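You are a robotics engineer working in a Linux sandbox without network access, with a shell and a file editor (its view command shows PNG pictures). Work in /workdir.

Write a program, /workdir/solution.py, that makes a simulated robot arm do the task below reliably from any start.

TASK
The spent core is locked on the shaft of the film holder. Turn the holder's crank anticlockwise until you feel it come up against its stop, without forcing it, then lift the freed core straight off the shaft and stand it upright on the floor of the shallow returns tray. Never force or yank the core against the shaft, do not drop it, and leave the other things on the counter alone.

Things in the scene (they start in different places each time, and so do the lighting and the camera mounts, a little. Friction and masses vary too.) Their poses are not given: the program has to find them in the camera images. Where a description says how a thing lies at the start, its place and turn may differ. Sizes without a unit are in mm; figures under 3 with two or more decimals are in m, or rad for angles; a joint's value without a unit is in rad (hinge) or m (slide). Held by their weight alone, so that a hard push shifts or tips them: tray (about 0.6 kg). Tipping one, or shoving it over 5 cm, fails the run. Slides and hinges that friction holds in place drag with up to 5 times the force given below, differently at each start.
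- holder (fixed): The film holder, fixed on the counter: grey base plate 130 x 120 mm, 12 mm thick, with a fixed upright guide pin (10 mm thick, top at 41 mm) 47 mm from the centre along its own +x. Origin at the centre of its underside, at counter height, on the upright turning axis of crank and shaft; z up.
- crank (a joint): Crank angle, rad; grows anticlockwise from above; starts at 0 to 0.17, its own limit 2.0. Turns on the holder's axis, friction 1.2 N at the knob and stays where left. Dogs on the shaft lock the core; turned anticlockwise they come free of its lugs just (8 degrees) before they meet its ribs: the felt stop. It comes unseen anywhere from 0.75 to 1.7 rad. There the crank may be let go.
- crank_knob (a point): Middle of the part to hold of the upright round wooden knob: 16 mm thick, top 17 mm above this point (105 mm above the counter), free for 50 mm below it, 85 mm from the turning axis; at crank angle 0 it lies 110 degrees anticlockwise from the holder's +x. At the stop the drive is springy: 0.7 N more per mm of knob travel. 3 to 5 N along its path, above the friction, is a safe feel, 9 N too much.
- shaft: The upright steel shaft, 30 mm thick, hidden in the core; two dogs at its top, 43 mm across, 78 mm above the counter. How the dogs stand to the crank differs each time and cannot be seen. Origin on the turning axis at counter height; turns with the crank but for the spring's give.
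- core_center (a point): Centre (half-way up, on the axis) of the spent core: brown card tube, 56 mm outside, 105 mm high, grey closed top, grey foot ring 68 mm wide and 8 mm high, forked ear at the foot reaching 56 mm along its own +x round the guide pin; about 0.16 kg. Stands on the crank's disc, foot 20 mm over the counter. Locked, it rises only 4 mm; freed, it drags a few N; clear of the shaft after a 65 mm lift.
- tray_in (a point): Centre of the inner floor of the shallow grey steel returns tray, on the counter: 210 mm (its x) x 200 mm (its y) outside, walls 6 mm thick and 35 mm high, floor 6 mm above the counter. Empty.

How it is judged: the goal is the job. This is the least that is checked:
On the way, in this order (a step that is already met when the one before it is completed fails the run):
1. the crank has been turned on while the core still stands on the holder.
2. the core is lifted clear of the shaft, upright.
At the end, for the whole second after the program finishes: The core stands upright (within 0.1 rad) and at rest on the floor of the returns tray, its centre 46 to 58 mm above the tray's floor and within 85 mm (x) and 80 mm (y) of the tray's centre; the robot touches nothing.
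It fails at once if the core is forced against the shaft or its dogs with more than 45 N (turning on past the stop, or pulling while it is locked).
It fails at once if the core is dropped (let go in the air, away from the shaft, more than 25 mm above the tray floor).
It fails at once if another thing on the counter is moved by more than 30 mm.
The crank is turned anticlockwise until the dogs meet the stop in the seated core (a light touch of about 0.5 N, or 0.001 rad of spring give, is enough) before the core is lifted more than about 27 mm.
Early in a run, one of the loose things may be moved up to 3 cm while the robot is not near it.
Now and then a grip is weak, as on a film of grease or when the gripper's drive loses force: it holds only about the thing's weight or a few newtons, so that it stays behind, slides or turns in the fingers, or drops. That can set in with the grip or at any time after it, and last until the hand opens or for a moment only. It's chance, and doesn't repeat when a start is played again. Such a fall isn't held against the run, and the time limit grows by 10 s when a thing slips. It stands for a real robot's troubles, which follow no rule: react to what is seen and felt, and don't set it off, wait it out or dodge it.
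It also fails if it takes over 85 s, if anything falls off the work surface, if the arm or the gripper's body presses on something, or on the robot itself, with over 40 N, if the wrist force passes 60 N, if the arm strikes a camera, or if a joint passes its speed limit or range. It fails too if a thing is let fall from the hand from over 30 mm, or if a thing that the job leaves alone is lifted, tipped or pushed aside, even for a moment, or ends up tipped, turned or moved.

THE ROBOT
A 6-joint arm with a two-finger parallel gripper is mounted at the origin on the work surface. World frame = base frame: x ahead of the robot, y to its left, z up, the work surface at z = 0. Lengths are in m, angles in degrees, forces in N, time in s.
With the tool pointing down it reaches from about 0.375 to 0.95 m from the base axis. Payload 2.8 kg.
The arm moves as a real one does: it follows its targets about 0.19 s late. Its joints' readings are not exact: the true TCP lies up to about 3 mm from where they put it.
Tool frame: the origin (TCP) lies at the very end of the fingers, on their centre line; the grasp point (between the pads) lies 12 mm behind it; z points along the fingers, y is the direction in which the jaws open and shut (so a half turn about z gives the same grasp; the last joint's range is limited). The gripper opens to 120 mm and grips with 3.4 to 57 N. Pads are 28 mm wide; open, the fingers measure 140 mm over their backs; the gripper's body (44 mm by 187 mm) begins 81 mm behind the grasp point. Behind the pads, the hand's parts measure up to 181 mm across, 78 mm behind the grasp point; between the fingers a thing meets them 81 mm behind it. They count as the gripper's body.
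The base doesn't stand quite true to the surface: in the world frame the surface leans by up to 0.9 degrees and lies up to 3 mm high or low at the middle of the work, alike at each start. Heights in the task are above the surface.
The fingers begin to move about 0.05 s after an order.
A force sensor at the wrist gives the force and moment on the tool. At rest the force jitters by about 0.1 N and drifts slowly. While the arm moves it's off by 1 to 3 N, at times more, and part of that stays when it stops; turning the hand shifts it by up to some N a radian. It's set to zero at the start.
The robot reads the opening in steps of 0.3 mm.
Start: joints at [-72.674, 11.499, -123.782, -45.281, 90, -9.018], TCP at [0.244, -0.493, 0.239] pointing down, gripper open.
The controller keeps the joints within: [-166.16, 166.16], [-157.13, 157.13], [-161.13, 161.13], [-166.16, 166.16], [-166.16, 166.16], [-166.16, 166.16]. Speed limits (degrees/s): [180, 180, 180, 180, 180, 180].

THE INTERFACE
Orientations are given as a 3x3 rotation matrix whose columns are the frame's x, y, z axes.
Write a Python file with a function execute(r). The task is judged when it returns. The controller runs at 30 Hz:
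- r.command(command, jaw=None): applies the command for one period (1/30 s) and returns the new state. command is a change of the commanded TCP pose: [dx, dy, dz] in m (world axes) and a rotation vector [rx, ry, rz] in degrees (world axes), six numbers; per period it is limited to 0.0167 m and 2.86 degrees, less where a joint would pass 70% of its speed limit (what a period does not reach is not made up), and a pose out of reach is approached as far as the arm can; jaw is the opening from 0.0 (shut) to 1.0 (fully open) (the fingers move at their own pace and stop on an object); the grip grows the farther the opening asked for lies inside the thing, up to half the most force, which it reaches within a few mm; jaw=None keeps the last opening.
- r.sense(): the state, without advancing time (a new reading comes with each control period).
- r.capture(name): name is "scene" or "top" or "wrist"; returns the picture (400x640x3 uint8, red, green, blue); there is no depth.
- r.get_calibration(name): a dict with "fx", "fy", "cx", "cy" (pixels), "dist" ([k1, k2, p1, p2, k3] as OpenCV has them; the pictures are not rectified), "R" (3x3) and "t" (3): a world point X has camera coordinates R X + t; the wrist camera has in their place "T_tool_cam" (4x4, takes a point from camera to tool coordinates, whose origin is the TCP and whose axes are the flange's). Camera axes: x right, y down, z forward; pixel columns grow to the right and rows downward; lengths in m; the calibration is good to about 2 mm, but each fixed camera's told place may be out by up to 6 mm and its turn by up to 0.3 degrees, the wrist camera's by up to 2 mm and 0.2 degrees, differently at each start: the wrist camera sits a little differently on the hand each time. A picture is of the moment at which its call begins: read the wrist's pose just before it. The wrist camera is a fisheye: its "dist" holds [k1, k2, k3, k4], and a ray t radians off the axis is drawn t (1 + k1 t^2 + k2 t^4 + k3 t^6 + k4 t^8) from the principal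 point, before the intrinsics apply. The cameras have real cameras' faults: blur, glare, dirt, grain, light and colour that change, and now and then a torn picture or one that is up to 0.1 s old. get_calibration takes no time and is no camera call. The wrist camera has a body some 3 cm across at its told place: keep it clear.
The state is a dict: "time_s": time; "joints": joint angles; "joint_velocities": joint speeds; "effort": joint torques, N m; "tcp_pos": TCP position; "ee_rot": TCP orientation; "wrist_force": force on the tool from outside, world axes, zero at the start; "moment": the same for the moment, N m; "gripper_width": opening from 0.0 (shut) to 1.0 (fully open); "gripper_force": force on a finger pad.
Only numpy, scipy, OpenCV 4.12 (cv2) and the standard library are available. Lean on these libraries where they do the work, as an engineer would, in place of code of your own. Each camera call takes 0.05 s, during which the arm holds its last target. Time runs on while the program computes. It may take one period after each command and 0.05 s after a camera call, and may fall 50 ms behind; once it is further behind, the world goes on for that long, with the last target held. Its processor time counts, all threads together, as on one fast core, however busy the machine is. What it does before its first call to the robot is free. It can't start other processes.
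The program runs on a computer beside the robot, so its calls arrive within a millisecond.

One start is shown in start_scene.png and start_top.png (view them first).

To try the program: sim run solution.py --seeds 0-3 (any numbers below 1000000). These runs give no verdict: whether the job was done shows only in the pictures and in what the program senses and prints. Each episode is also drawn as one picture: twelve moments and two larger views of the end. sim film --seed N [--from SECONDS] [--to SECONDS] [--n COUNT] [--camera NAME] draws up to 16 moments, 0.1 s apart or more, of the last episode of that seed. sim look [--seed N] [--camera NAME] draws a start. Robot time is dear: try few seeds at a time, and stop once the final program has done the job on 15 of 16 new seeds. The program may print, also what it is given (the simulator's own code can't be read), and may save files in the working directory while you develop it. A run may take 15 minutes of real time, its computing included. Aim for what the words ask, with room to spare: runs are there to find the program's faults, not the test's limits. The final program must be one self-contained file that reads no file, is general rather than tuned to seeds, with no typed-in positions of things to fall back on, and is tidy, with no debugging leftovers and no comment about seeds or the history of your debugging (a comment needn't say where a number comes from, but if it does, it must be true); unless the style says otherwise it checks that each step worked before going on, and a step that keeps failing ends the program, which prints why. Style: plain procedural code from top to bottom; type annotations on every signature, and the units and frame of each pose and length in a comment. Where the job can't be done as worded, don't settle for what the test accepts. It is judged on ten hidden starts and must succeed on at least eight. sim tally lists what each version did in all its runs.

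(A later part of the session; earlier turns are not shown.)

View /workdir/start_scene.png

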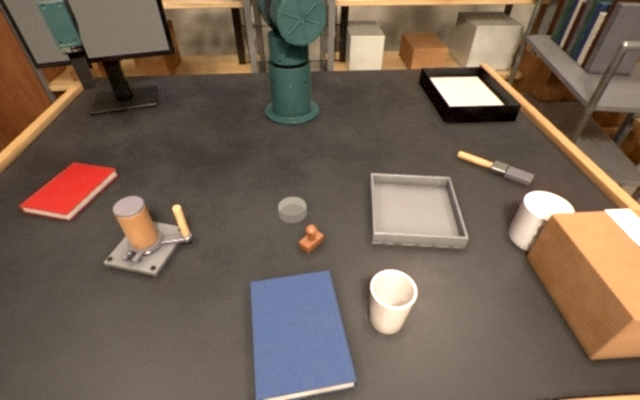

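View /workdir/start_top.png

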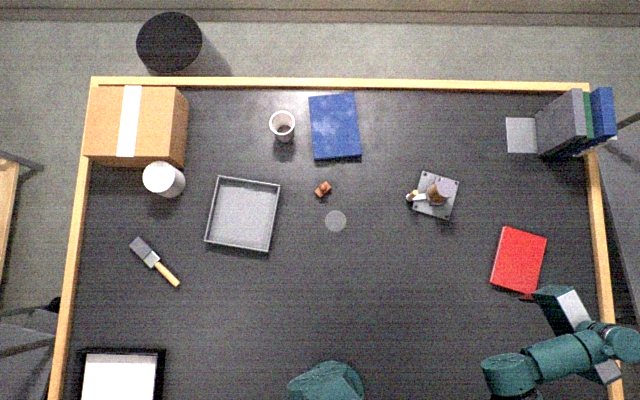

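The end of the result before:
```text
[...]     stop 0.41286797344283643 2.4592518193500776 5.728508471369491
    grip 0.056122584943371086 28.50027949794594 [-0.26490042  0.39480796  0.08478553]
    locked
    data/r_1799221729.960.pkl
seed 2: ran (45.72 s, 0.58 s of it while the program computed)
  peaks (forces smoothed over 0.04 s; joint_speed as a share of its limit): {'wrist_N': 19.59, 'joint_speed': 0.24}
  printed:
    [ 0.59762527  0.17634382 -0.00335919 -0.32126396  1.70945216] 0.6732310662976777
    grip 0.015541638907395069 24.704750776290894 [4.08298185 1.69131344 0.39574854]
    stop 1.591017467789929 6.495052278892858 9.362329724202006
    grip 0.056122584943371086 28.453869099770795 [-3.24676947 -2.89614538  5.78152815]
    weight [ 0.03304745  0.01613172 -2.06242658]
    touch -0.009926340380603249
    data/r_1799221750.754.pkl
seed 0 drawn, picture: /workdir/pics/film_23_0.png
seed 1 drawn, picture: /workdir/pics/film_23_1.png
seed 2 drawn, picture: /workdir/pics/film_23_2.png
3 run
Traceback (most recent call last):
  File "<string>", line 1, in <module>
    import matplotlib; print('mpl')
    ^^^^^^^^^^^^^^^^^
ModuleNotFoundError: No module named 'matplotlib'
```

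```bash
cd /workdir; cat > plot.py <<'E'
import pickle,sys,cv2,numpy as np
rows=[]
for f in sys.argv[1:]:
    L=pickle.load(open(f,'rb')); S=L['s']; t=np.array([s['time_s'] for s in S])
    F=np.array([s['ee_rot'].T@s['wrist_force'] for s in S]); F[:,2]*=-1
    t0=L['m'][0][1]-1; W=1800;H=420
    im=np.full((H,W,3),255,'u1'); X=lambda t:(t-t0)/(S[-1]['time_s']-t0)*W; Y=lambda v:H/2-v*10
    for v in range(-20,21,5): cv2.line(im,(0,int(Y(v))),(W,int(Y(v))),(220,)*3); cv2.putText(im,str(v),(0,int(Y(v))),0,.4,(0,0,0))
    for n,tm in L['m']: cv2.line(im,(int(X(tm)),0),(int(X(tm)),H),(150,)*3); cv2.putText(im,f'{n} {tm:.1f}',(int(X(tm)),12),0,.4,(0,0,0))
    for v,c in ((F[:,0],(0,0,255)),(F[:,1],(0,160,0)),(F[:,2],(255,0,0)),(np.array([s['gripper_force'] for s in S])/2,(0,160,200)),(np.array([s['tcp_pos'][2] for s in S])*100-25,(0,0,0))):
        cv2.polylines(im,[np.c_[X(t),Y(v)].astype('i4')],False,c,1,cv2.LINE_AA)
    rows.append(im)
cv2.imwrite('a.png',np.vstack(rows))
E
python3 plot.py data/r_*
```

View /workdir/a.png

View /workdir/pics/film_23_0.png

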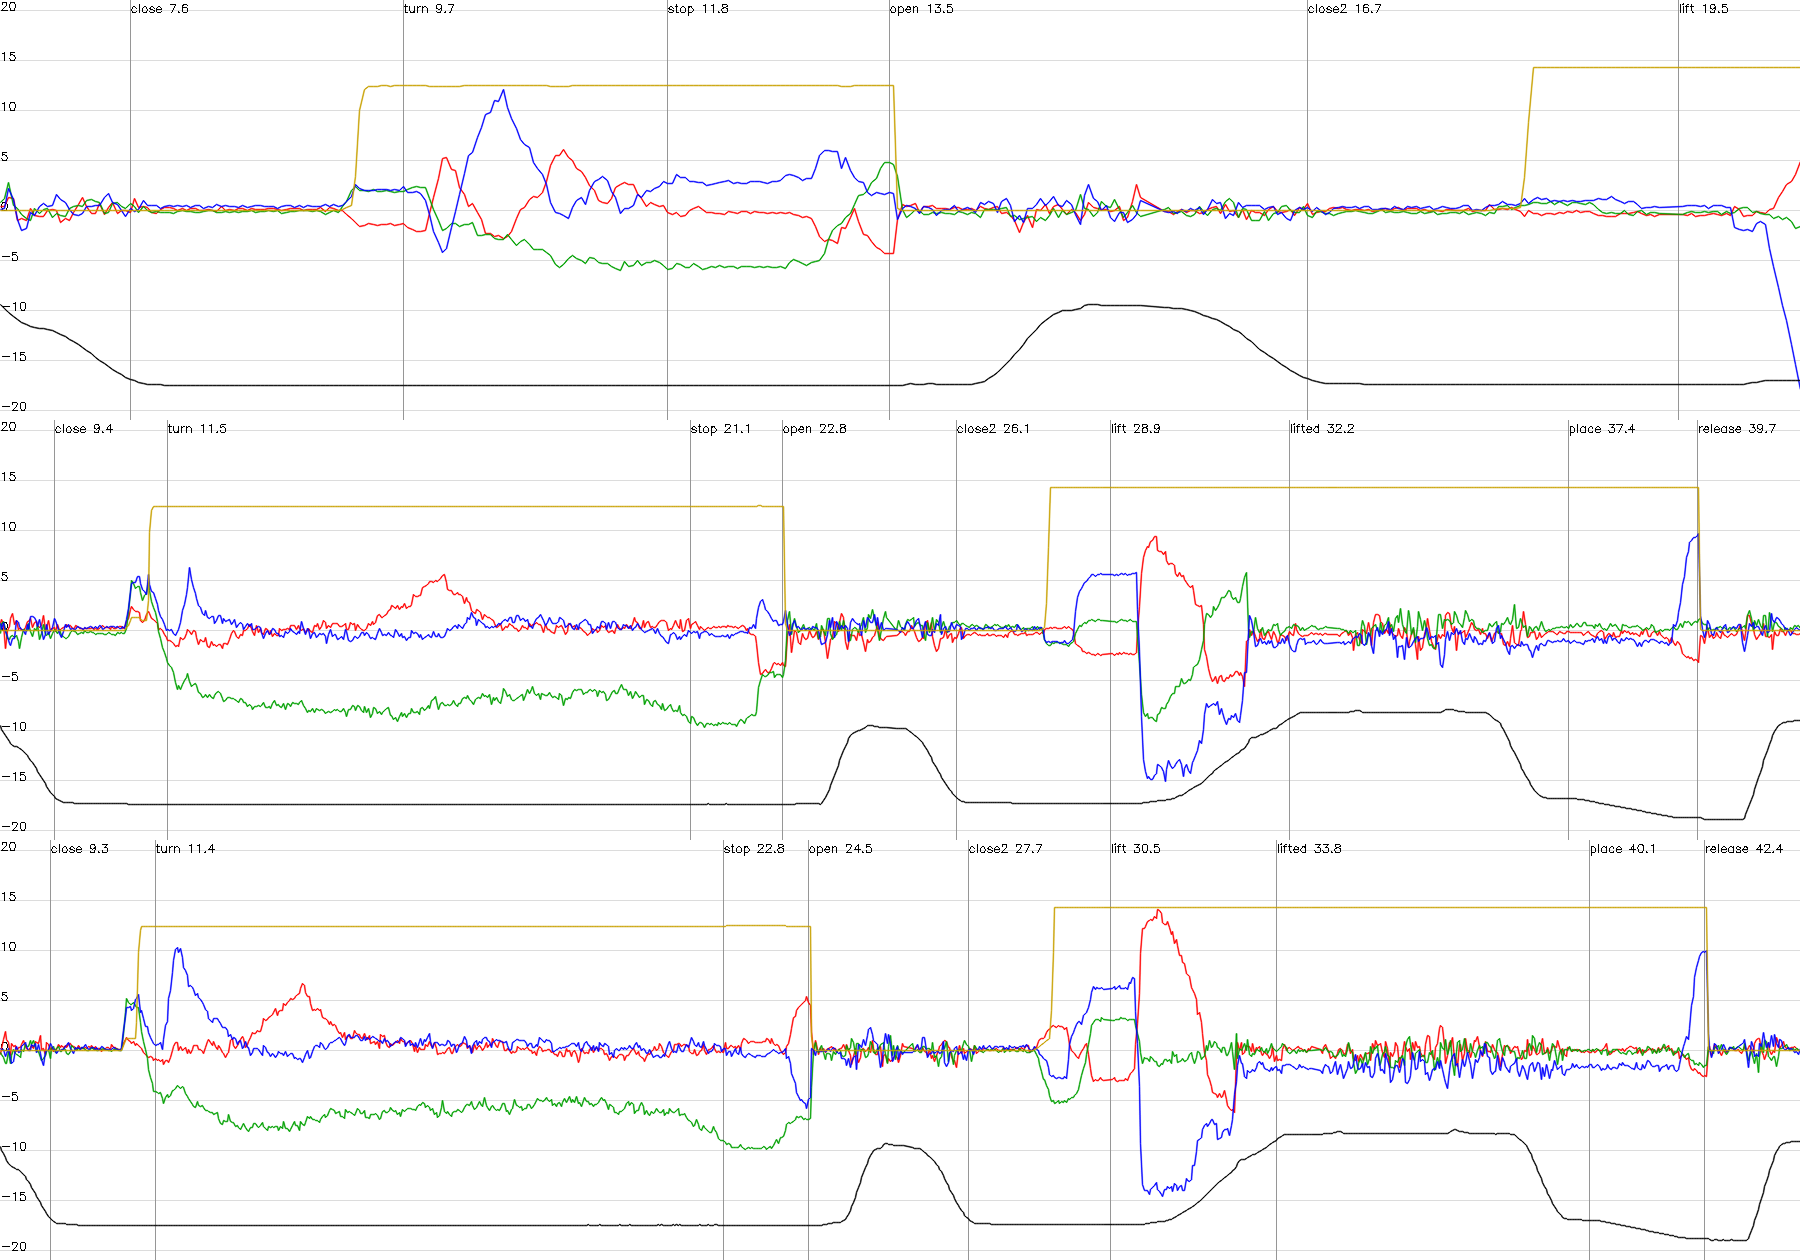

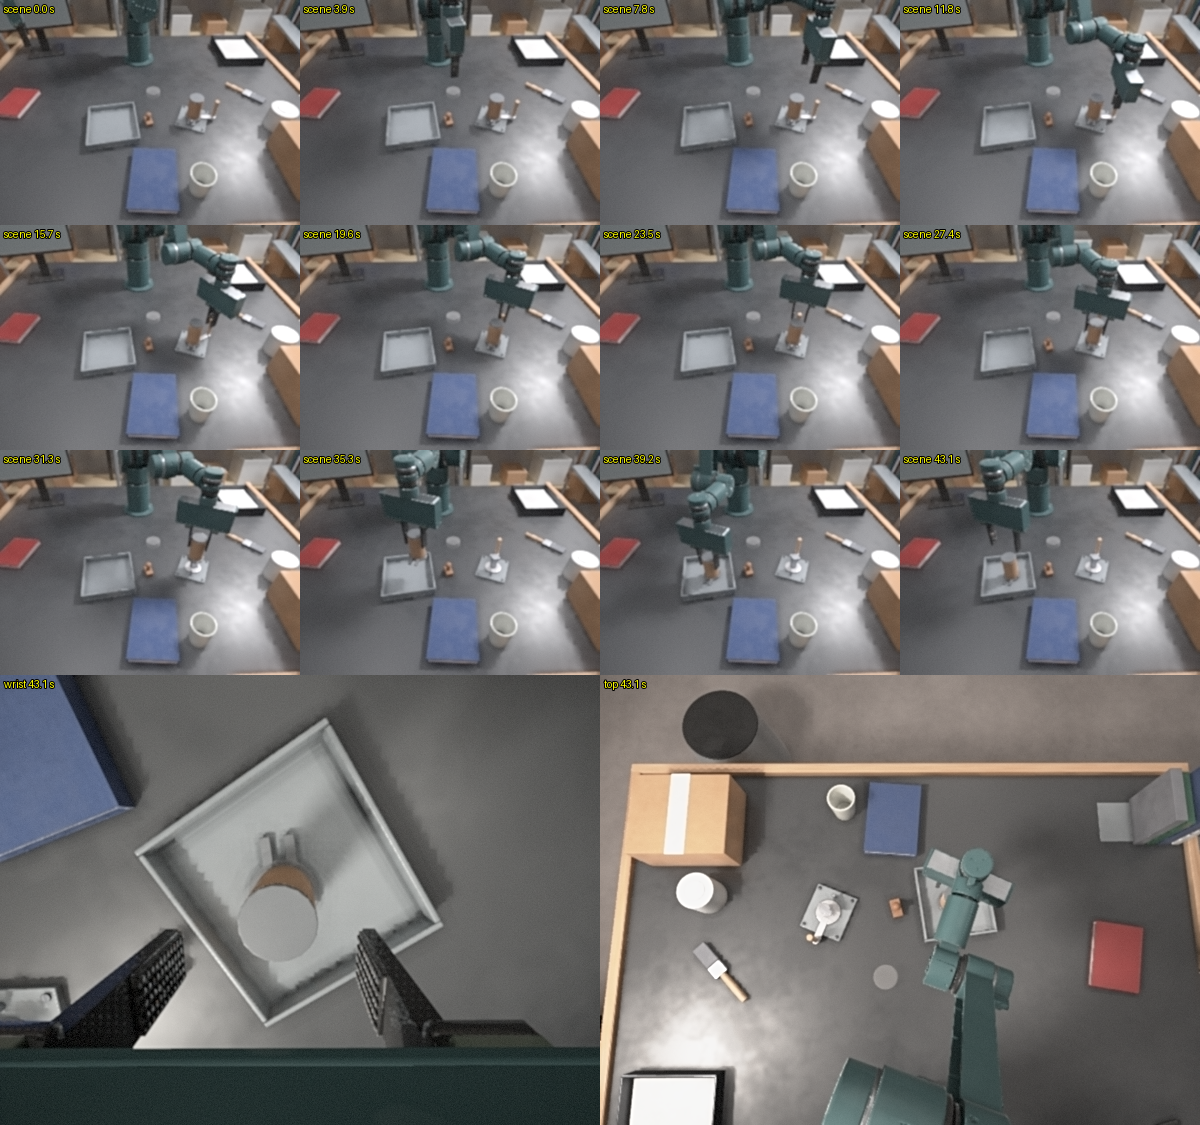

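```bash
cd /workdir; cat > dump.py <<'E'
import pickle,sys,numpy as np
np.set_printoptions(precision=2,suppress=True,linewidth=200,floatmode='fixed')
L=pickle.load(open(sys.argv[1],'rb')); S=L['s']; a,b=map(float,sys.argv[2:4]); k=int(sys.argv[4])
C=np.cumsum([s['c'][:3] for s in S],0); C+=S[9]['tcp_pos']
I=[i for i,s in enumerate(S) if a<=s['time_s']<=b]; p0=C[I[0]]; R=S[I[0]]['ee_rot']*[1,1,-1]
for i in I[::k]:
    s=S[i]; print('%.2f'%s['time_s'],(C[i]-p0)@R*1e3,(s['tcp_pos']-p0)@R*1e3,s['wrist_force']@R,s['moment']@R,'%.2f %.1f'%(s['gripper_force'],s['gripper_width']*120))
E
f=data/r_1799221750.754.pkl; python3 dump.py $f 21.5 24.8 4; echo; python3 dump.py $f 28.5 34 3; python3 -c "
import pickle,glob,cv2,numpy as np
cv2.imwrite('a.png',np.vstack([np.hstack([w[0]['image'][...,::-1].astype('u1') for w in pickle.load(open(f,'rb'))['v'][:3]]) for f in sorted(glob.glob('data/r_*'))[1:]]))"
```

View /workdir/a.png

```text
21.52 [0.00 0.00 0.00] [-2.04 -2.19  1.34] [ 0.62 -6.24 -0.76] [ 1.14  0.09 -0.05] 24.68 15.5
21.65 [ 0.07  1.39 -0.03] [-2.04 -0.90  1.35] [-0.61 -6.22  0.08] [ 1.16  0.04 -0.08] 24.68 15.5
21.78 [ 0.11  2.78 -0.01] [-2.02  0.31  1.36] [-0.29 -6.21 -0.21] [ 1.20  0.01 -0.11] 24.68 15.5
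21.92 [ 0.25  4.17 -0.02] [-2.01  1.59  1.36] [ 0.33 -6.55  0.25] [ 1.26  0.00 -0.14] 24.69 15.5
22.05 [ 0.43  5.55 -0.02] [-1.97  2.83  1.34] [-0.01 -6.73  0.52] [ 1.29 -0.05 -0.18] 24.70 15.5
22.18 [0.59 6.93 0.00] [-1.90  4.07  1.34] [-0.98 -7.63  0.85] [ 1.31 -0.13 -0.22] 24.71 15.5
22.32 [0.74 8.31 0.03] [-1.79  5.28  1.36] [-0.91 -7.84  0.42] [ 1.37 -0.16 -0.25] 24.72 15.5
22.45 [0.95 9.68 0.04] [-1.72  6.54  1.33] [-1.41 -7.82  0.08] [ 1.43 -0.15 -0.29] 24.73 15.5
22.58 [ 1.17 11.06  0.04] [-1.63  7.75  1.32] [-0.57 -7.68  0.14] [ 1.47 -0.18 -0.32] 24.75 15.5
22.72 [ 1.41 12.43  0.05] [-1.44  8.97  1.35] [-1.63 -8.94  0.42] [ 1.51 -0.24 -0.35] 24.77 15.5
22.85 [ 1.54 13.11  0.05] [-1.25 10.03  1.35] [-1.43 -9.34 -0.51] [ 1.66 -0.18 -0.35] 24.80 15.5
22.98 [ 1.54 13.11  0.05] [-1.19 10.76  1.33] [-1.52 -9.63 -0.19] [ 1.68 -0.21 -0.36] 24.82 15.5
23.12 [ 1.54 13.11  0.05] [-1.13 10.96  1.31] [-1.70 -9.32  0.34] [ 1.68 -0.29 -0.33] 24.82 15.5
23.25 [ 1.54 13.11  0.05] [-1.16 10.95  1.31] [-0.89 -9.85 -0.50] [ 1.74 -0.14 -0.35] 24.82 15.5
23.38 [ 1.54 13.11  0.05] [-1.15 10.92  1.32] [-0.98 -9.84 -0.58] [ 1.75 -0.14 -0.35] 24.82 15.5
23.52 [ 1.47 12.77  0.05] [-1.14 10.94  1.32] [-1.05 -9.79 -0.50] [ 1.75 -0.14 -0.35] 24.82 15.5
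23.65 [ 1.21 11.40  0.05] [-1.14 10.95  1.33] [-0.72 -9.98 -0.38] [ 1.74 -0.15 -0.33] 24.82 15.5
23.78 [ 0.99 10.03  0.05] [-1.13 10.98  1.32] [-0.96 -9.53  0.15] [ 1.69 -0.15 -0.10] 24.81 15.5
23.92 [0.78 8.65 0.05] [-1.14 11.05  1.32] [-1.43 -8.61 -0.14] [ 1.62 -0.15  0.20] 24.81 15.5
24.05 [0.60 7.28 0.05] [-1.22 11.08  1.30] [-0.70 -7.42 -0.76] [ 1.45 -0.08  0.31] 24.78 15.5
24.18 [0.56 6.93 0.05] [-1.39 10.47  1.31] [ 2.37 -7.52 -2.82] [1.39 0.45 0.31] 24.74 15.5
24.32 [0.56 6.93 0.05] [-1.48 10.11  1.29] [ 3.72 -7.16 -5.04] [1.42 0.82 0.32] 24.72 15.5
24.45 [0.56 6.93 0.05] [-1.52 10.02  1.33] [ 4.59 -7.51 -5.82] [1.49 1.01 0.28] 24.71 15.5
24.58 [0.56 6.93 0.05] [-1.49 11.74  1.27] [-0.47 -0.09  0.03] [ 0.09 -0.07  0.00] 0.20 21.9
24.72 [0.56 6.93 0.05] [-1.23 12.10  1.19] [ 0.26  0.22 -0.17] [ 0.02  0.02 -0.00] 0.00 42.9

28.50 [0.00 0.00 0.00] [1.75 4.10 4.09] [ 0.07 -0.13  0.42] [-0.00  0.00  0.00] 0.00 67.3
28.60 [-0.00  0.00 -0.00] [1.73 4.09 4.05] [ 0.01 -0.06  0.36] [-0.00  0.00  0.00] 0.00 65.3
28.70 [ 0.00 -0.01  0.00] [1.72 4.11 4.04] [-0.04  0.14  0.39] [ 0.01 -0.01  0.00] 0.00 64.2
28.80 [-0.00  0.00 -0.00] [1.72 4.11 4.05] [0.19 0.04 0.27] [ 0.01  0.00 -0.00] 0.00 63.0
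28.90 [ 0.00 -0.01  0.00] [1.13 4.20 3.64] [-0.21 -0.21  0.09] [ 0.01 -0.01 -0.00] 0.00 61.9
29.00 [ 0.00 -0.02  0.00] [1.18 4.17 3.73] [ 0.27 -0.01  0.35] [ 0.01  0.00 -0.00] 0.07 60.4
29.10 [ 0.00 -0.07  0.00] [1.15 3.73 3.77] [ 1.02 -1.46 -0.47] [ 0.30  0.13 -0.03] 0.75 59.3
29.20 [ 0.00 -0.32  0.00] [1.09 3.27 3.75] [ 1.29 -2.99 -0.96] [ 0.60  0.29 -0.06] 1.57 58.1
29.30 [ 0.00 -0.73  0.00] [1.04 2.81 3.75] [ 2.09 -4.52 -2.44] [ 0.89  0.42 -0.07] 2.39 57.0
29.40 [ 0.00 -1.31  0.00] [1.01 2.76 3.74] [ 2.33 -5.38 -2.74] [ 0.92  0.52 -0.10] 28.51 56.1
29.50 [ 0.00 -1.94  0.00] [0.98 2.75 3.71] [ 2.36 -5.32 -2.75] [ 0.91  0.51 -0.08] 28.49 56.1
29.60 [ 0.00 -2.56  0.00] [1.01 2.77 3.73] [ 2.08 -5.11 -2.65] [ 0.91  0.51 -0.10] 28.49 56.1
29.70 [ 0.00 -3.16  0.01] [1.03 2.74 3.68] [ 0.56 -4.90  0.61] [ 0.82  0.12 -0.11] 28.50 56.1
29.80 [ 0.00 -3.73  0.01] [1.06 2.72 3.66] [-0.34 -4.52  2.03] [ 0.77 -0.02 -0.04] 28.49 56.1
29.90 [ 0.00 -4.24  0.01] [1.10 2.68 3.69] [-0.58 -3.42  2.89] [ 0.69 -0.04  0.00] 28.48 56.1
30.00 [ 0.00 -4.54  0.01] [1.10 2.55 3.72] [ 0.52 -1.25  3.64] [ 0.45  0.15 -0.00] 28.46 56.1
30.10 [ 0.00 -4.59  0.01] [1.17 2.41 3.71] [-1.81  1.59  5.03] [-0.05 -0.39 -0.03] 28.45 56.1
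30.20 [ 0.00 -4.31  0.01] [1.31 2.31 3.77] [-2.92  3.04  6.09] [-0.40 -0.67 -0.05] 28.45 56.1
30.30 [ 0.00 -3.94  0.01] [1.29 2.34 3.74] [-2.81  2.86  6.16] [-0.41 -0.66 -0.06] 28.45 56.1
30.55 [-0.06 -3.63  0.34] [1.29 2.31 3.75] [-2.92  2.95  6.17] [-0.41 -0.66 -0.05] 28.45 56.1
30.65 [-0.23 -3.45  1.34] [1.31 2.28 3.79] [-3.12  3.04  6.24] [-0.40 -0.66 -0.06] 28.45 56.1
30.75 [-0.41 -3.26  2.34] [1.32 2.30 3.79] [-3.01  3.09  6.19] [-0.40 -0.66 -0.05] 28.45 56.1
30.85 [-0.58 -3.07  3.35] [1.31 2.30 3.78] [-3.05  2.89  6.10] [-0.41 -0.66 -0.07] 28.45 56.1
30.95 [-0.73 -2.88  4.35] [1.25 2.31 3.75] [-2.16  2.98  7.25] [-0.36 -0.48 -0.05] 28.45 56.1
31.05 [-0.80 -2.71  5.35] [1.07 2.31 3.79] [2.63 1.68 0.64] [-0.12  0.53  0.01] 28.45 56.1
31.15 [-0.43 -2.66  6.34] [0.58 2.35 4.04] [ 12.11  -1.24 -13.47] [0.37 2.66 0.11] 28.45 56.1
31.25 [ 0.18 -2.70  7.34] [0.51 2.36 4.89] [ 12.76  -0.74 -14.13] [0.41 2.76 0.11] 28.45 56.1
31.35 [ 0.79 -2.73  8.33] [0.48 2.33 5.68] [ 12.85  -0.81 -13.83] [0.44 2.85 0.12] 28.45 56.1
31.45 [ 1.40 -2.78  9.32] [0.45 2.36 6.41] [ 14.03  -1.45 -13.99] [0.49 3.04 0.13] 28.45 56.1
31.55 [ 2.02 -2.85 11.15] [0.49 2.34 7.01] [ 12.65  -1.31 -14.70] [0.45 2.88 0.13] 28.45 56.1
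31.65 [ 2.66 -2.89 14.64] [0.56 2.32 7.88] [ 12.73  -1.07 -13.73] [0.43 2.73 0.13] 28.45 56.1
31.75 [ 3.30 -2.93 18.14] [0.64 2.30 9.98] [ 11.72  -0.01 -14.26] [0.38 2.49 0.13] 28.45 56.1
31.85 [ 3.94 -2.94 21.63] [ 0.82  2.26 12.82] [ 10.33  -1.16 -14.14] [0.31 2.25 0.12] 28.45 56.1
31.95 [ 4.56 -2.99 25.12] [ 0.96  2.21 15.80] [  8.55  -0.72 -14.10] [0.26 2.03 0.12] 28.46 56.1
32.05 [ 5.10 -3.04 28.62] [ 1.13  2.17 18.97] [  7.35  -0.88 -13.10] [0.17 1.77 0.13] 28.46 56.1
32.15 [ 5.56 -3.05 32.11] [ 1.34  2.15 22.17] [  5.89  -0.72 -11.63] [0.11 1.45 0.21] 28.47 56.1
32.25 [ 5.93 -3.10 35.61] [ 1.68  1.98 25.76] [ 3.40 -0.13 -9.14] [0.02 0.93 0.38] 28.47 56.1
32.35 [ 6.16 -3.11 39.10] [ 2.12  1.84 29.93] [ 1.49 -0.75 -7.95] [-0.05  0.33  0.37] 28.47 56.1
32.45 [ 6.21 -3.12 42.60] [ 2.99  1.52 35.18] [-2.54  0.04 -7.66] [-0.16 -0.51  0.37] 28.47 56.1
32.55 [ 6.06 -3.08 46.11] [ 3.90  0.94 40.19] [-4.30  0.36 -6.93] [-0.15 -0.93  0.37] 28.47 56.1
32.65 [ 5.84 -3.03 49.61] [ 4.84  0.20 45.03] [-4.82  0.30 -8.90] [ 0.02 -1.07  0.36] 28.46 56.1
32.75 [ 5.61 -3.02 53.11] [ 5.12  0.14 49.04] [-4.67  0.30 -8.26] [ 0.02 -1.12  0.36] 28.46 56.1
32.85 [ 5.38 -3.00 56.61] [ 5.60  0.08 53.28] [-5.54 -0.52 -7.79] [-0.01 -1.28  0.34] 28.46 56.1
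32.95 [ 5.07 -2.99 60.12] [ 6.07  0.00 57.51] [-5.91 -0.10 -6.91] [-0.03 -1.37  0.26] 28.47 56.1
33.05 [ 4.85 -2.99 63.62] [10.32  0.01 65.07] [ 0.76 -0.80 -1.56] [ 0.12  0.09 -0.00] 28.47 56.1
33.15 [ 4.92 -2.99 67.12] [10.24  0.44 68.84] [-0.45  0.11 -1.33] [ 0.06 -0.04  0.00] 28.47 56.1
33.25 [ 4.96 -2.97 70.62] [ 9.08  0.92 70.88] [ 0.36  1.09 -2.02] [-0.03  0.01 -0.00] 28.47 56.1
33.35 [ 5.01 -2.96 74.12] [ 8.11  1.04 73.47] [ 0.68 -0.34 -1.92] [-0.01 -0.03  0.01] 28.47 56.1
33.45 [ 5.06 -2.96 77.62] [ 7.25  1.10 76.15] [ 0.14  0.02 -1.38] [ 0.02 -0.01  0.01] 28.47 56.1
33.55 [ 5.10 -2.95 81.12] [ 6.38  1.30 78.89] [-0.51 -0.00 -1.30] [ 0.01 -0.01 -0.00] 28.47 56.1
33.65 [ 5.12 -2.94 84.62] [ 5.93  1.38 81.91] [-0.44 -0.35 -1.97] [ 0.01 -0.02  0.00] 28.47 56.1
33.75 [ 5.12 -2.93 88.12] [ 6.54  1.27 85.94] [ 0.35  0.20 -2.05] [ 0.01  0.01 -0.01] 28.47 56.1
33.85 [ 5.13 -2.91 90.45] [ 6.55  1.29 89.40] [-1.04 -0.02 -2.01] [ 0.01 -0.01  0.00] 28.47 56.1
33.95 [ 5.13 -2.91 90.45] [ 6.84  1.20 92.74] [ 0.02  0.68 -1.58] [ 0.02 -0.01 -0.00] 28.47 56.1
```

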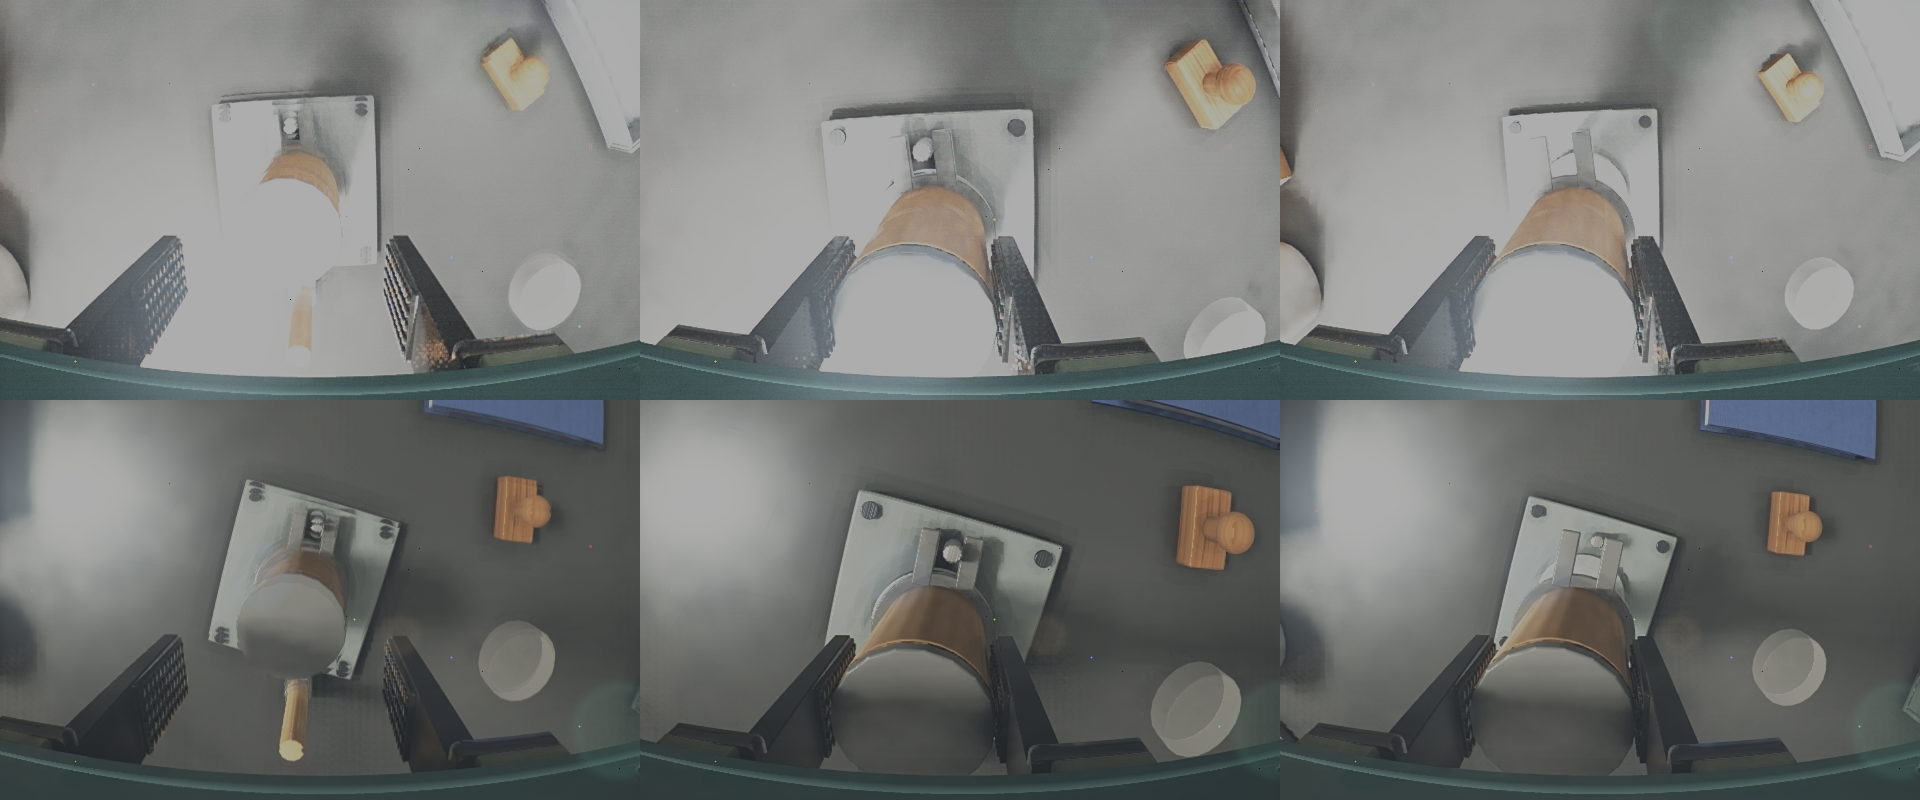

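```bash
cd /workdir; cat > tail.py <<'E'
def execute(r):
    s=r.sense()
    arm={"r":r,"pos":s["tcp_pos"],"rot":s["ee_rot"]}
    axis,yaw,tray=survey(arm)
    b=yaw+KNOB_ZERO+.085; out=np.exp(1j*b)
    views=[]
    for o,z in ((.05-.05j,.22),(.05+.06j,.19)):
        move(arm,point(axis+o*out,z),pointing_down(b-np.pi)); hold(arm,.7); views.append(take_view(arm,"wrist"))
        if len(views)==1:
            s=r.sense(); arm.update(pos=s["tcp_pos"],rot=s["ee_rot"])
    pose,sc=fit_holder(views,axis,yaw); print(pose,sc)
    axis=complex(*pose[:2]); z0=pose[2]; a=pose[4]; z=z0+.074
    k=axis+CRANK_RADIUS*np.exp(1j*a)
    move(arm,point(k,z0+.13),pointing_down(a-np.pi),opening=.045)
    move(arm,point(k,z),pointing_down(a-np.pi),.1)
    mark("close")
    hold(arm,.4)
    zero=hold(arm,.4,.021)
    mark("turn")
    A=[];F=[]
    def go(a):
        s=step(arm,point(axis+CRANK_RADIUS*np.exp(1j*a),z),pointing_down(a-np.pi))
        return np.angle((complex(*s["tcp_pos"][:2])-axis)/np.exp(1j*a))+a,2*s["gripper_force"],(s["wrist_force"]-zero)@s["ee_rot"][:,1]
    while a<pose[3]+KNOB_ZERO+1.8:
        a+=(.012 if a>pose[3]+KNOB_ZERO+.5 else .025)*DT/CRANK_RADIUS
        am,f,w=go(a)
        F.append(f); A.append(am)
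        if a>pose[3]+KNOB_ZERO+.65 and np.mean(F[-3:])-np.median(F[-50:-15])>2.5 or F[-1]>12 or abs(w)>14: break
    base=np.median(F[-50:-15])
    mark("stop"); print("stop",a-pose[3]-KNOB_ZERO,base,F[-1])
    for _ in range(12): am,f,w=go(a)
    tgt=am-((f-base)/700+.005+.002)/CRANK_RADIUS
    print(f,(a-am)*85,(am-tgt)*85)
    while am>tgt+.002/CRANK_RADIUS:
        a-=.015*DT/CRANK_RADIUS; am,f,w=go(a)
    for _ in range(8): am,f,w=go(a)
    print((am-tgt)*85,(a-am)*85,f)
    mark("open")
    hold(arm,.3,.045)
    R=arm["rot"]
    move(arm,arm["pos"]+UP*.075,R)
    move(arm,point(axis,z0+.15),R,opening=.085)
    move(arm,point(axis,z0+.062),R,.12)
    move(arm,point(axis,z0+.070),R,.03)
    mark("close2")
    zero=hold(arm,.5,.066)
    for o in np.arange(.066,.048,-.001): step(arm,arm["pos"],R,o)
    hold(arm,.2)
    snap(arm)
    mark("lift")
    p0=arm["pos"].copy()
    while arm["pos"][2]<p0[2]+.1:
        f=r.sense()["wrist_force"]-zero
        if f[2]<-18: print("locked"); return
        v=.01 if r.sense()["tcp_pos"][2]<p0[2]+.007 else .04
        step(arm,arm["pos"]+np.r_[np.clip(f[:2]*1e-5,-2e-4,2e-4),v*DT],R)
    mark("lifted")
    print("weight",hold(arm,.5)-zero)
    snap(arm)
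    move(arm,point(tray,arm["pos"][2]),R,.25)
    move(arm,point(tray,p0[2]+.004),R,.15)
    f0=hold(arm,.4); mark("place")
    while arm["pos"][2]>p0[2]-.035:
        s=step(arm,arm["pos"]-UP*.01*DT,R)
        if s["wrist_force"][2]-f0[2]>2.5: break
    print("touch",s["tcp_pos"][2]-p0[2])
    hold(arm,.1); mark("release")
    hold(arm,.6,.09)
    move(arm,arm["pos"]+UP*.1,R)
    hold(arm,.5)
    snap(arm)
E
mkdir -p old; mv data/r_* old; sed -i "s#for s in S\])/2,#for s in S]).clip(0,9)*-2,#" plot.py; cat head.py tail.py log.py > dev.py; sim run dev.py --seeds 1-4; python3 plot.py data/r_*
```

View /workdir/a.png

```text
seed 1: ran (36.87 s, 0.62 s of it while the program computed)
  peaks (forces smoothed over 0.04 s; joint_speed as a share of its limit): {'wrist_N': 15.12, 'joint_speed': 0.17}
  printed:
    [ 0.63148855 -0.28320488 -0.00359029  0.12060385  2.17784648] 0.783732339164783
    stop 1.3613020166317709 7.117773145437241 9.848571717739105
    10.931913256645203 8.502422228950204 12.44877158743995
    -0.49791358845539424 -1.0508925951543713 5.1296862959861755
    weight [ 0.18701582 -0.20487678 -2.11349481]
    touch -0.012721640366716379
    data/r_1799221870.971.pkl
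seed 2: ran (39.25 s, 0.57 s of it while the program computed)
  peaks (forces smoothed over 0.04 s; joint_speed as a share of its limit): {'wrist_N': 12.9, 'joint_speed': 0.24}
  printed:
    [ 0.59767202  0.1762893  -0.00317433 -0.32203013  1.70985701] 0.6890166427022744
    stop 1.5630053565602853 5.823110193014145 8.570086061954498
    9.377387166023254 6.905406861697003 12.077538532870157
    -1.2644824649871045 -0.7525721404456598 4.189610034227371
    weight [-0.06619075 -0.07361086 -1.83760857]
    touch -0.013497312274444916
    data/r_1799221871.151.pkl
seed 3: ran (35.03 s, 0.55 s of it while the program computed)
  peaks (forces smoothed over 0.04 s; joint_speed as a share of its limit): {'wrist_N': 11.61, 'joint_speed': 0.17}
  printed:
    [ 0.63050083 -0.33189206 -0.00268388  0.07412565  2.09025551] 0.7733906166014626
    stop 1.2233265109853417 4.836116284132004 7.7191051840782166
    8.678696751594543 1.1672000897162826 12.48940066780361
    -2.841847130411841 -1.0015521120682047 4.563717395067215
    weight [ 0.08607161  0.06911745 -2.08220631]
    touch -0.013031693657135766
    data/r_1799221869.771.pkl
seed 4: ran (35.21 s, 0.59 s of it while the program computed)
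  peaks (forces smoothed over 0.04 s; joint_speed as a share of its limit): {'wrist_N': 11.28, 'joint_speed': 0.24}
  printed:
    [ 0.66501882  0.15596932 -0.00538778 -0.32744022  1.72622458] 0.7826242001643747
    stop 1.0381163514466123 4.2922841012477875 7.106840908527374
    7.990095913410187 2.2101038689944885 12.282588303089137
    -1.1156406141079667 -0.8916672138083492 3.093729615211487
    weight [-0.1541641   0.11142245 -1.69637273]
    touch -0.013475289199155721
    data/r_1799221869.708.pkl
seed 1 drawn, picture: /workdir/pics/film_27_1.png
seed 2 drawn, picture: /workdir/pics/film_27_2.png
seed 3 drawn, picture: /workdir/pics/film_27_3.png
seed 4 drawn, picture: /workdir/pics/film_27_4.png
4 run
```

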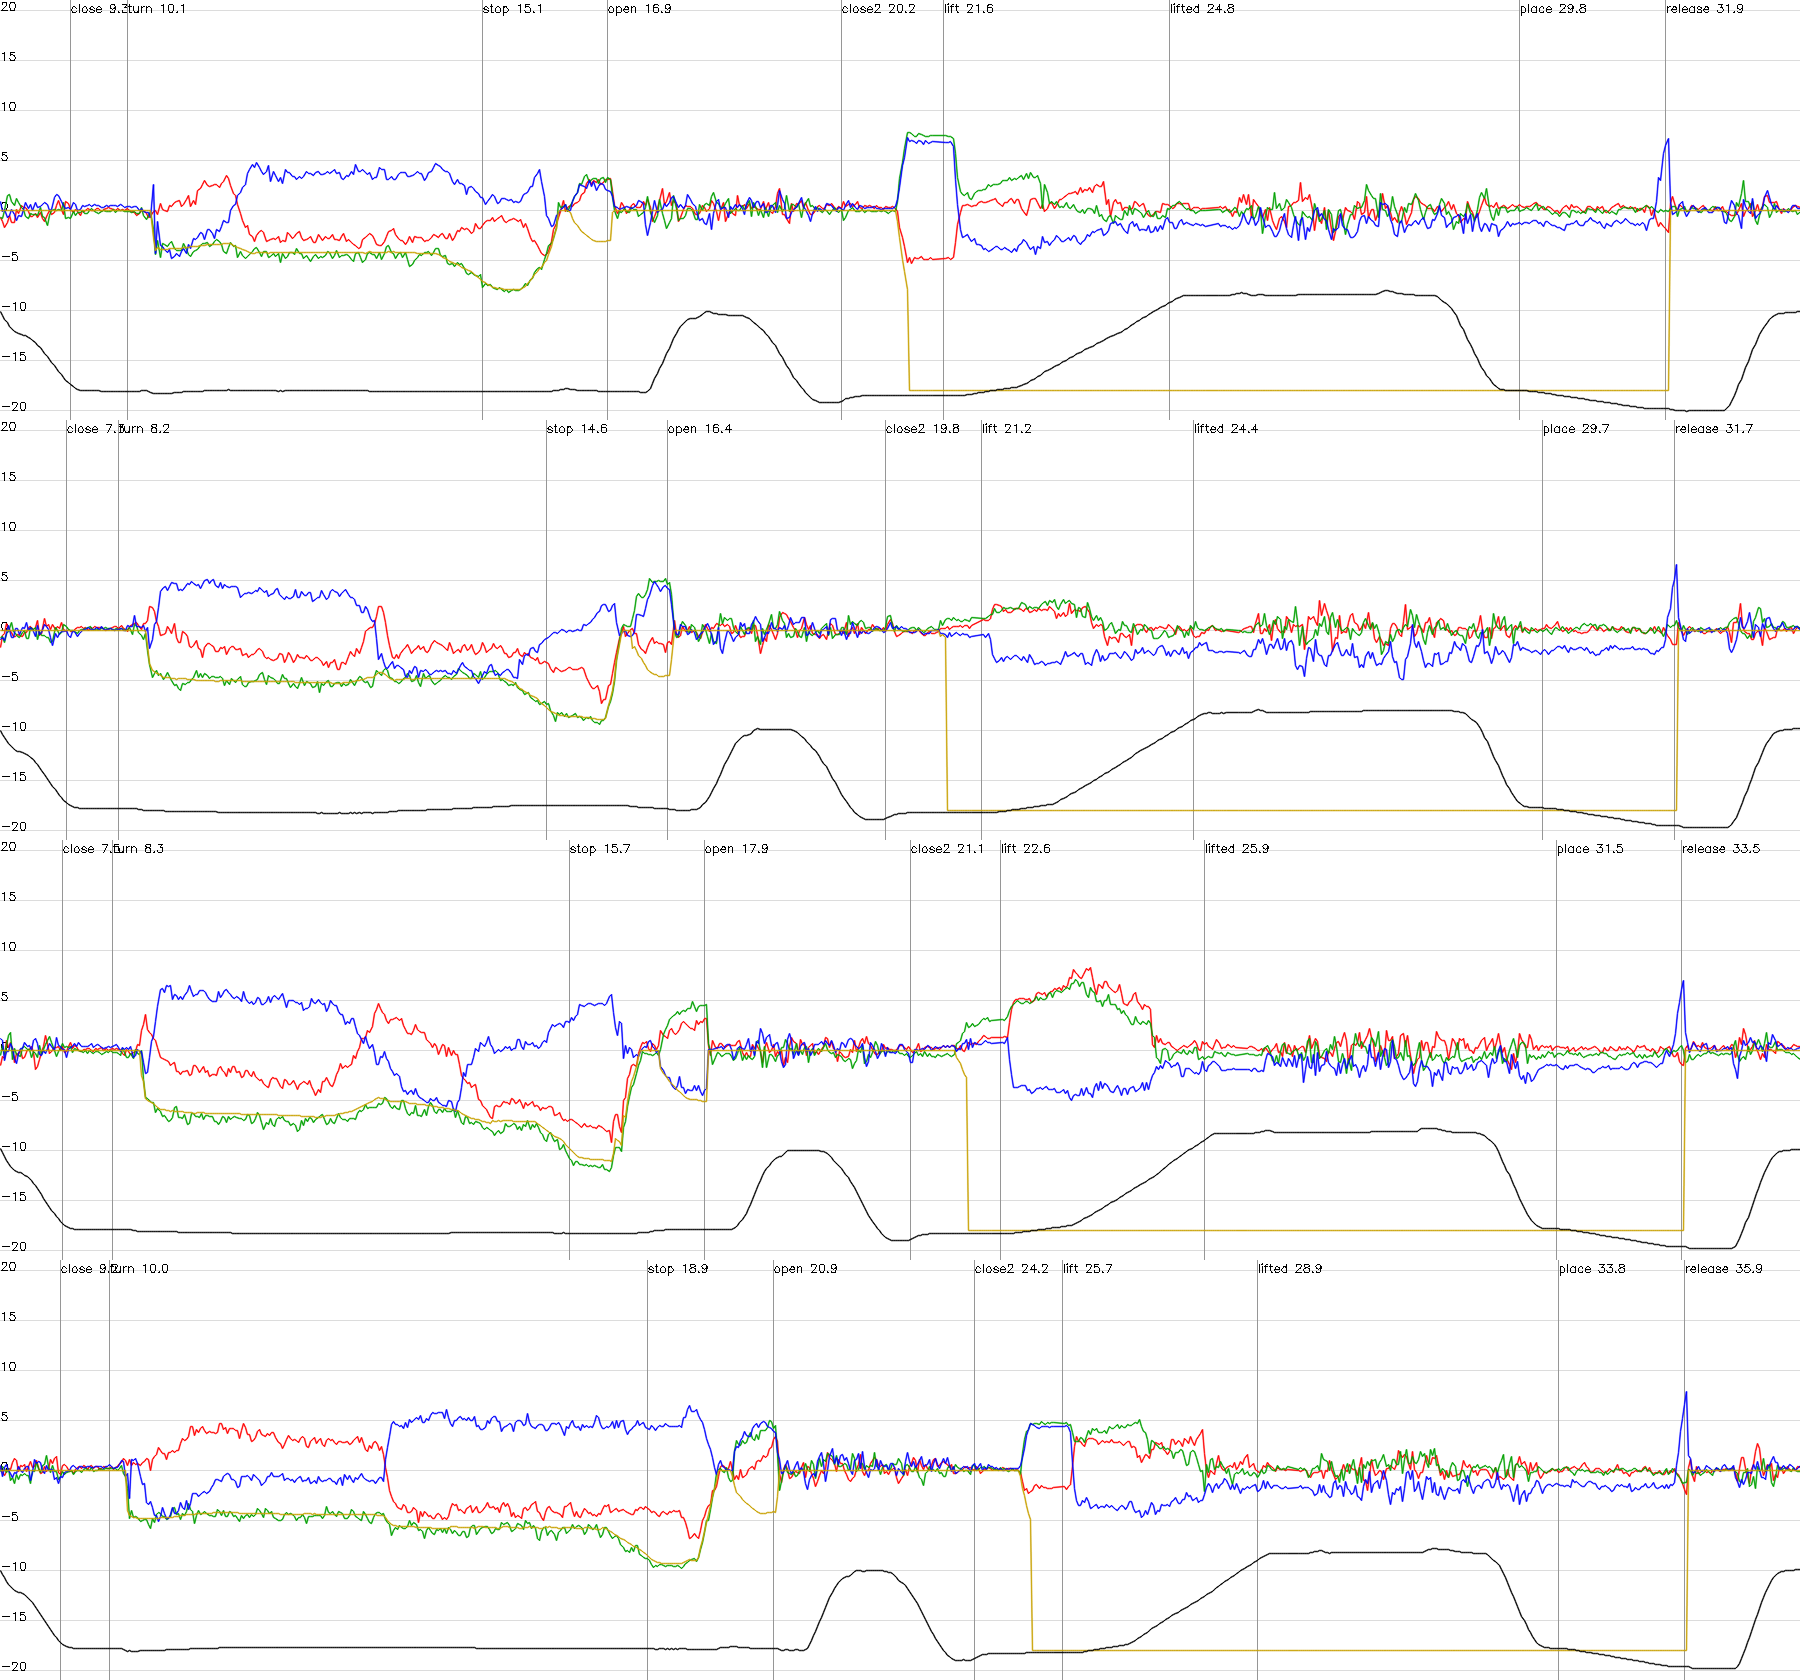

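```bash
cd /workdir; cat > t2.py <<'E'
import pickle,cv2,numpy as np
rows=[]
for f,ax in (('870.971',.63149-.2832j),('871.151',.59767+.17629j),('869.771',.6305-.33189j),('869.708',.66502+.15597j)):
    L=pickle.load(open(f'data/r_1799221{f}.pkl','rb')); m=dict(L['m']); S=[s for s in L['s'] if m['turn']<s['time_s']<m['open']]
    z=np.mean([s['wrist_force'] for s in L['s'] if m['turn']-.3<s['time_s']<m['turn']],0)
    d=np.array([complex(*s['tcp_pos'][:2]) for s in S])-ax; a=np.unwrap(np.angle(d)); x=(a-a[0])*85
    y=np.array([complex(*s['ee_rot'][:2,1]) for s in S]); F=np.array([complex(*(s['wrist_force']-z)[:2]) for s in S])
    N=2*np.array([s['gripper_force'] for s in S]); out=y/1j
    fr=(F/out).real; phi=np.angle(out/d)
    T=N*np.cos(phi)-fr*(np.sin(phi)+8/85)
    Mz=np.array([s['moment'][2] for s in S]); T2=-((np.conj(d)*F).imag+Mz)/.085
    im=np.full((400,1500,3),255,'u1')
    for v in range(-4,14,2): cv2.line(im,(0,280-v*20),(1500,280-v*20),(220,)*3); cv2.putText(im,str(v),(0,280-v*20),0,.4,(0,0,0))
    for v,c in((N,(0,160,200)),(T,(0,0,0)),(T2,(0,200,0)),(np.degrees(phi),(255,0,0)),(abs(d)*1e3-85,(0,0,255))):
        cv2.polylines(im,[np.c_[20+x*11,280-v*20].astype('i4')],False,c,1,cv2.LINE_AA)
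    rows.append(im)
cv2.imwrite('a.png',np.vstack(rows))
E
python3 t2.py
```

View /workdir/a.png

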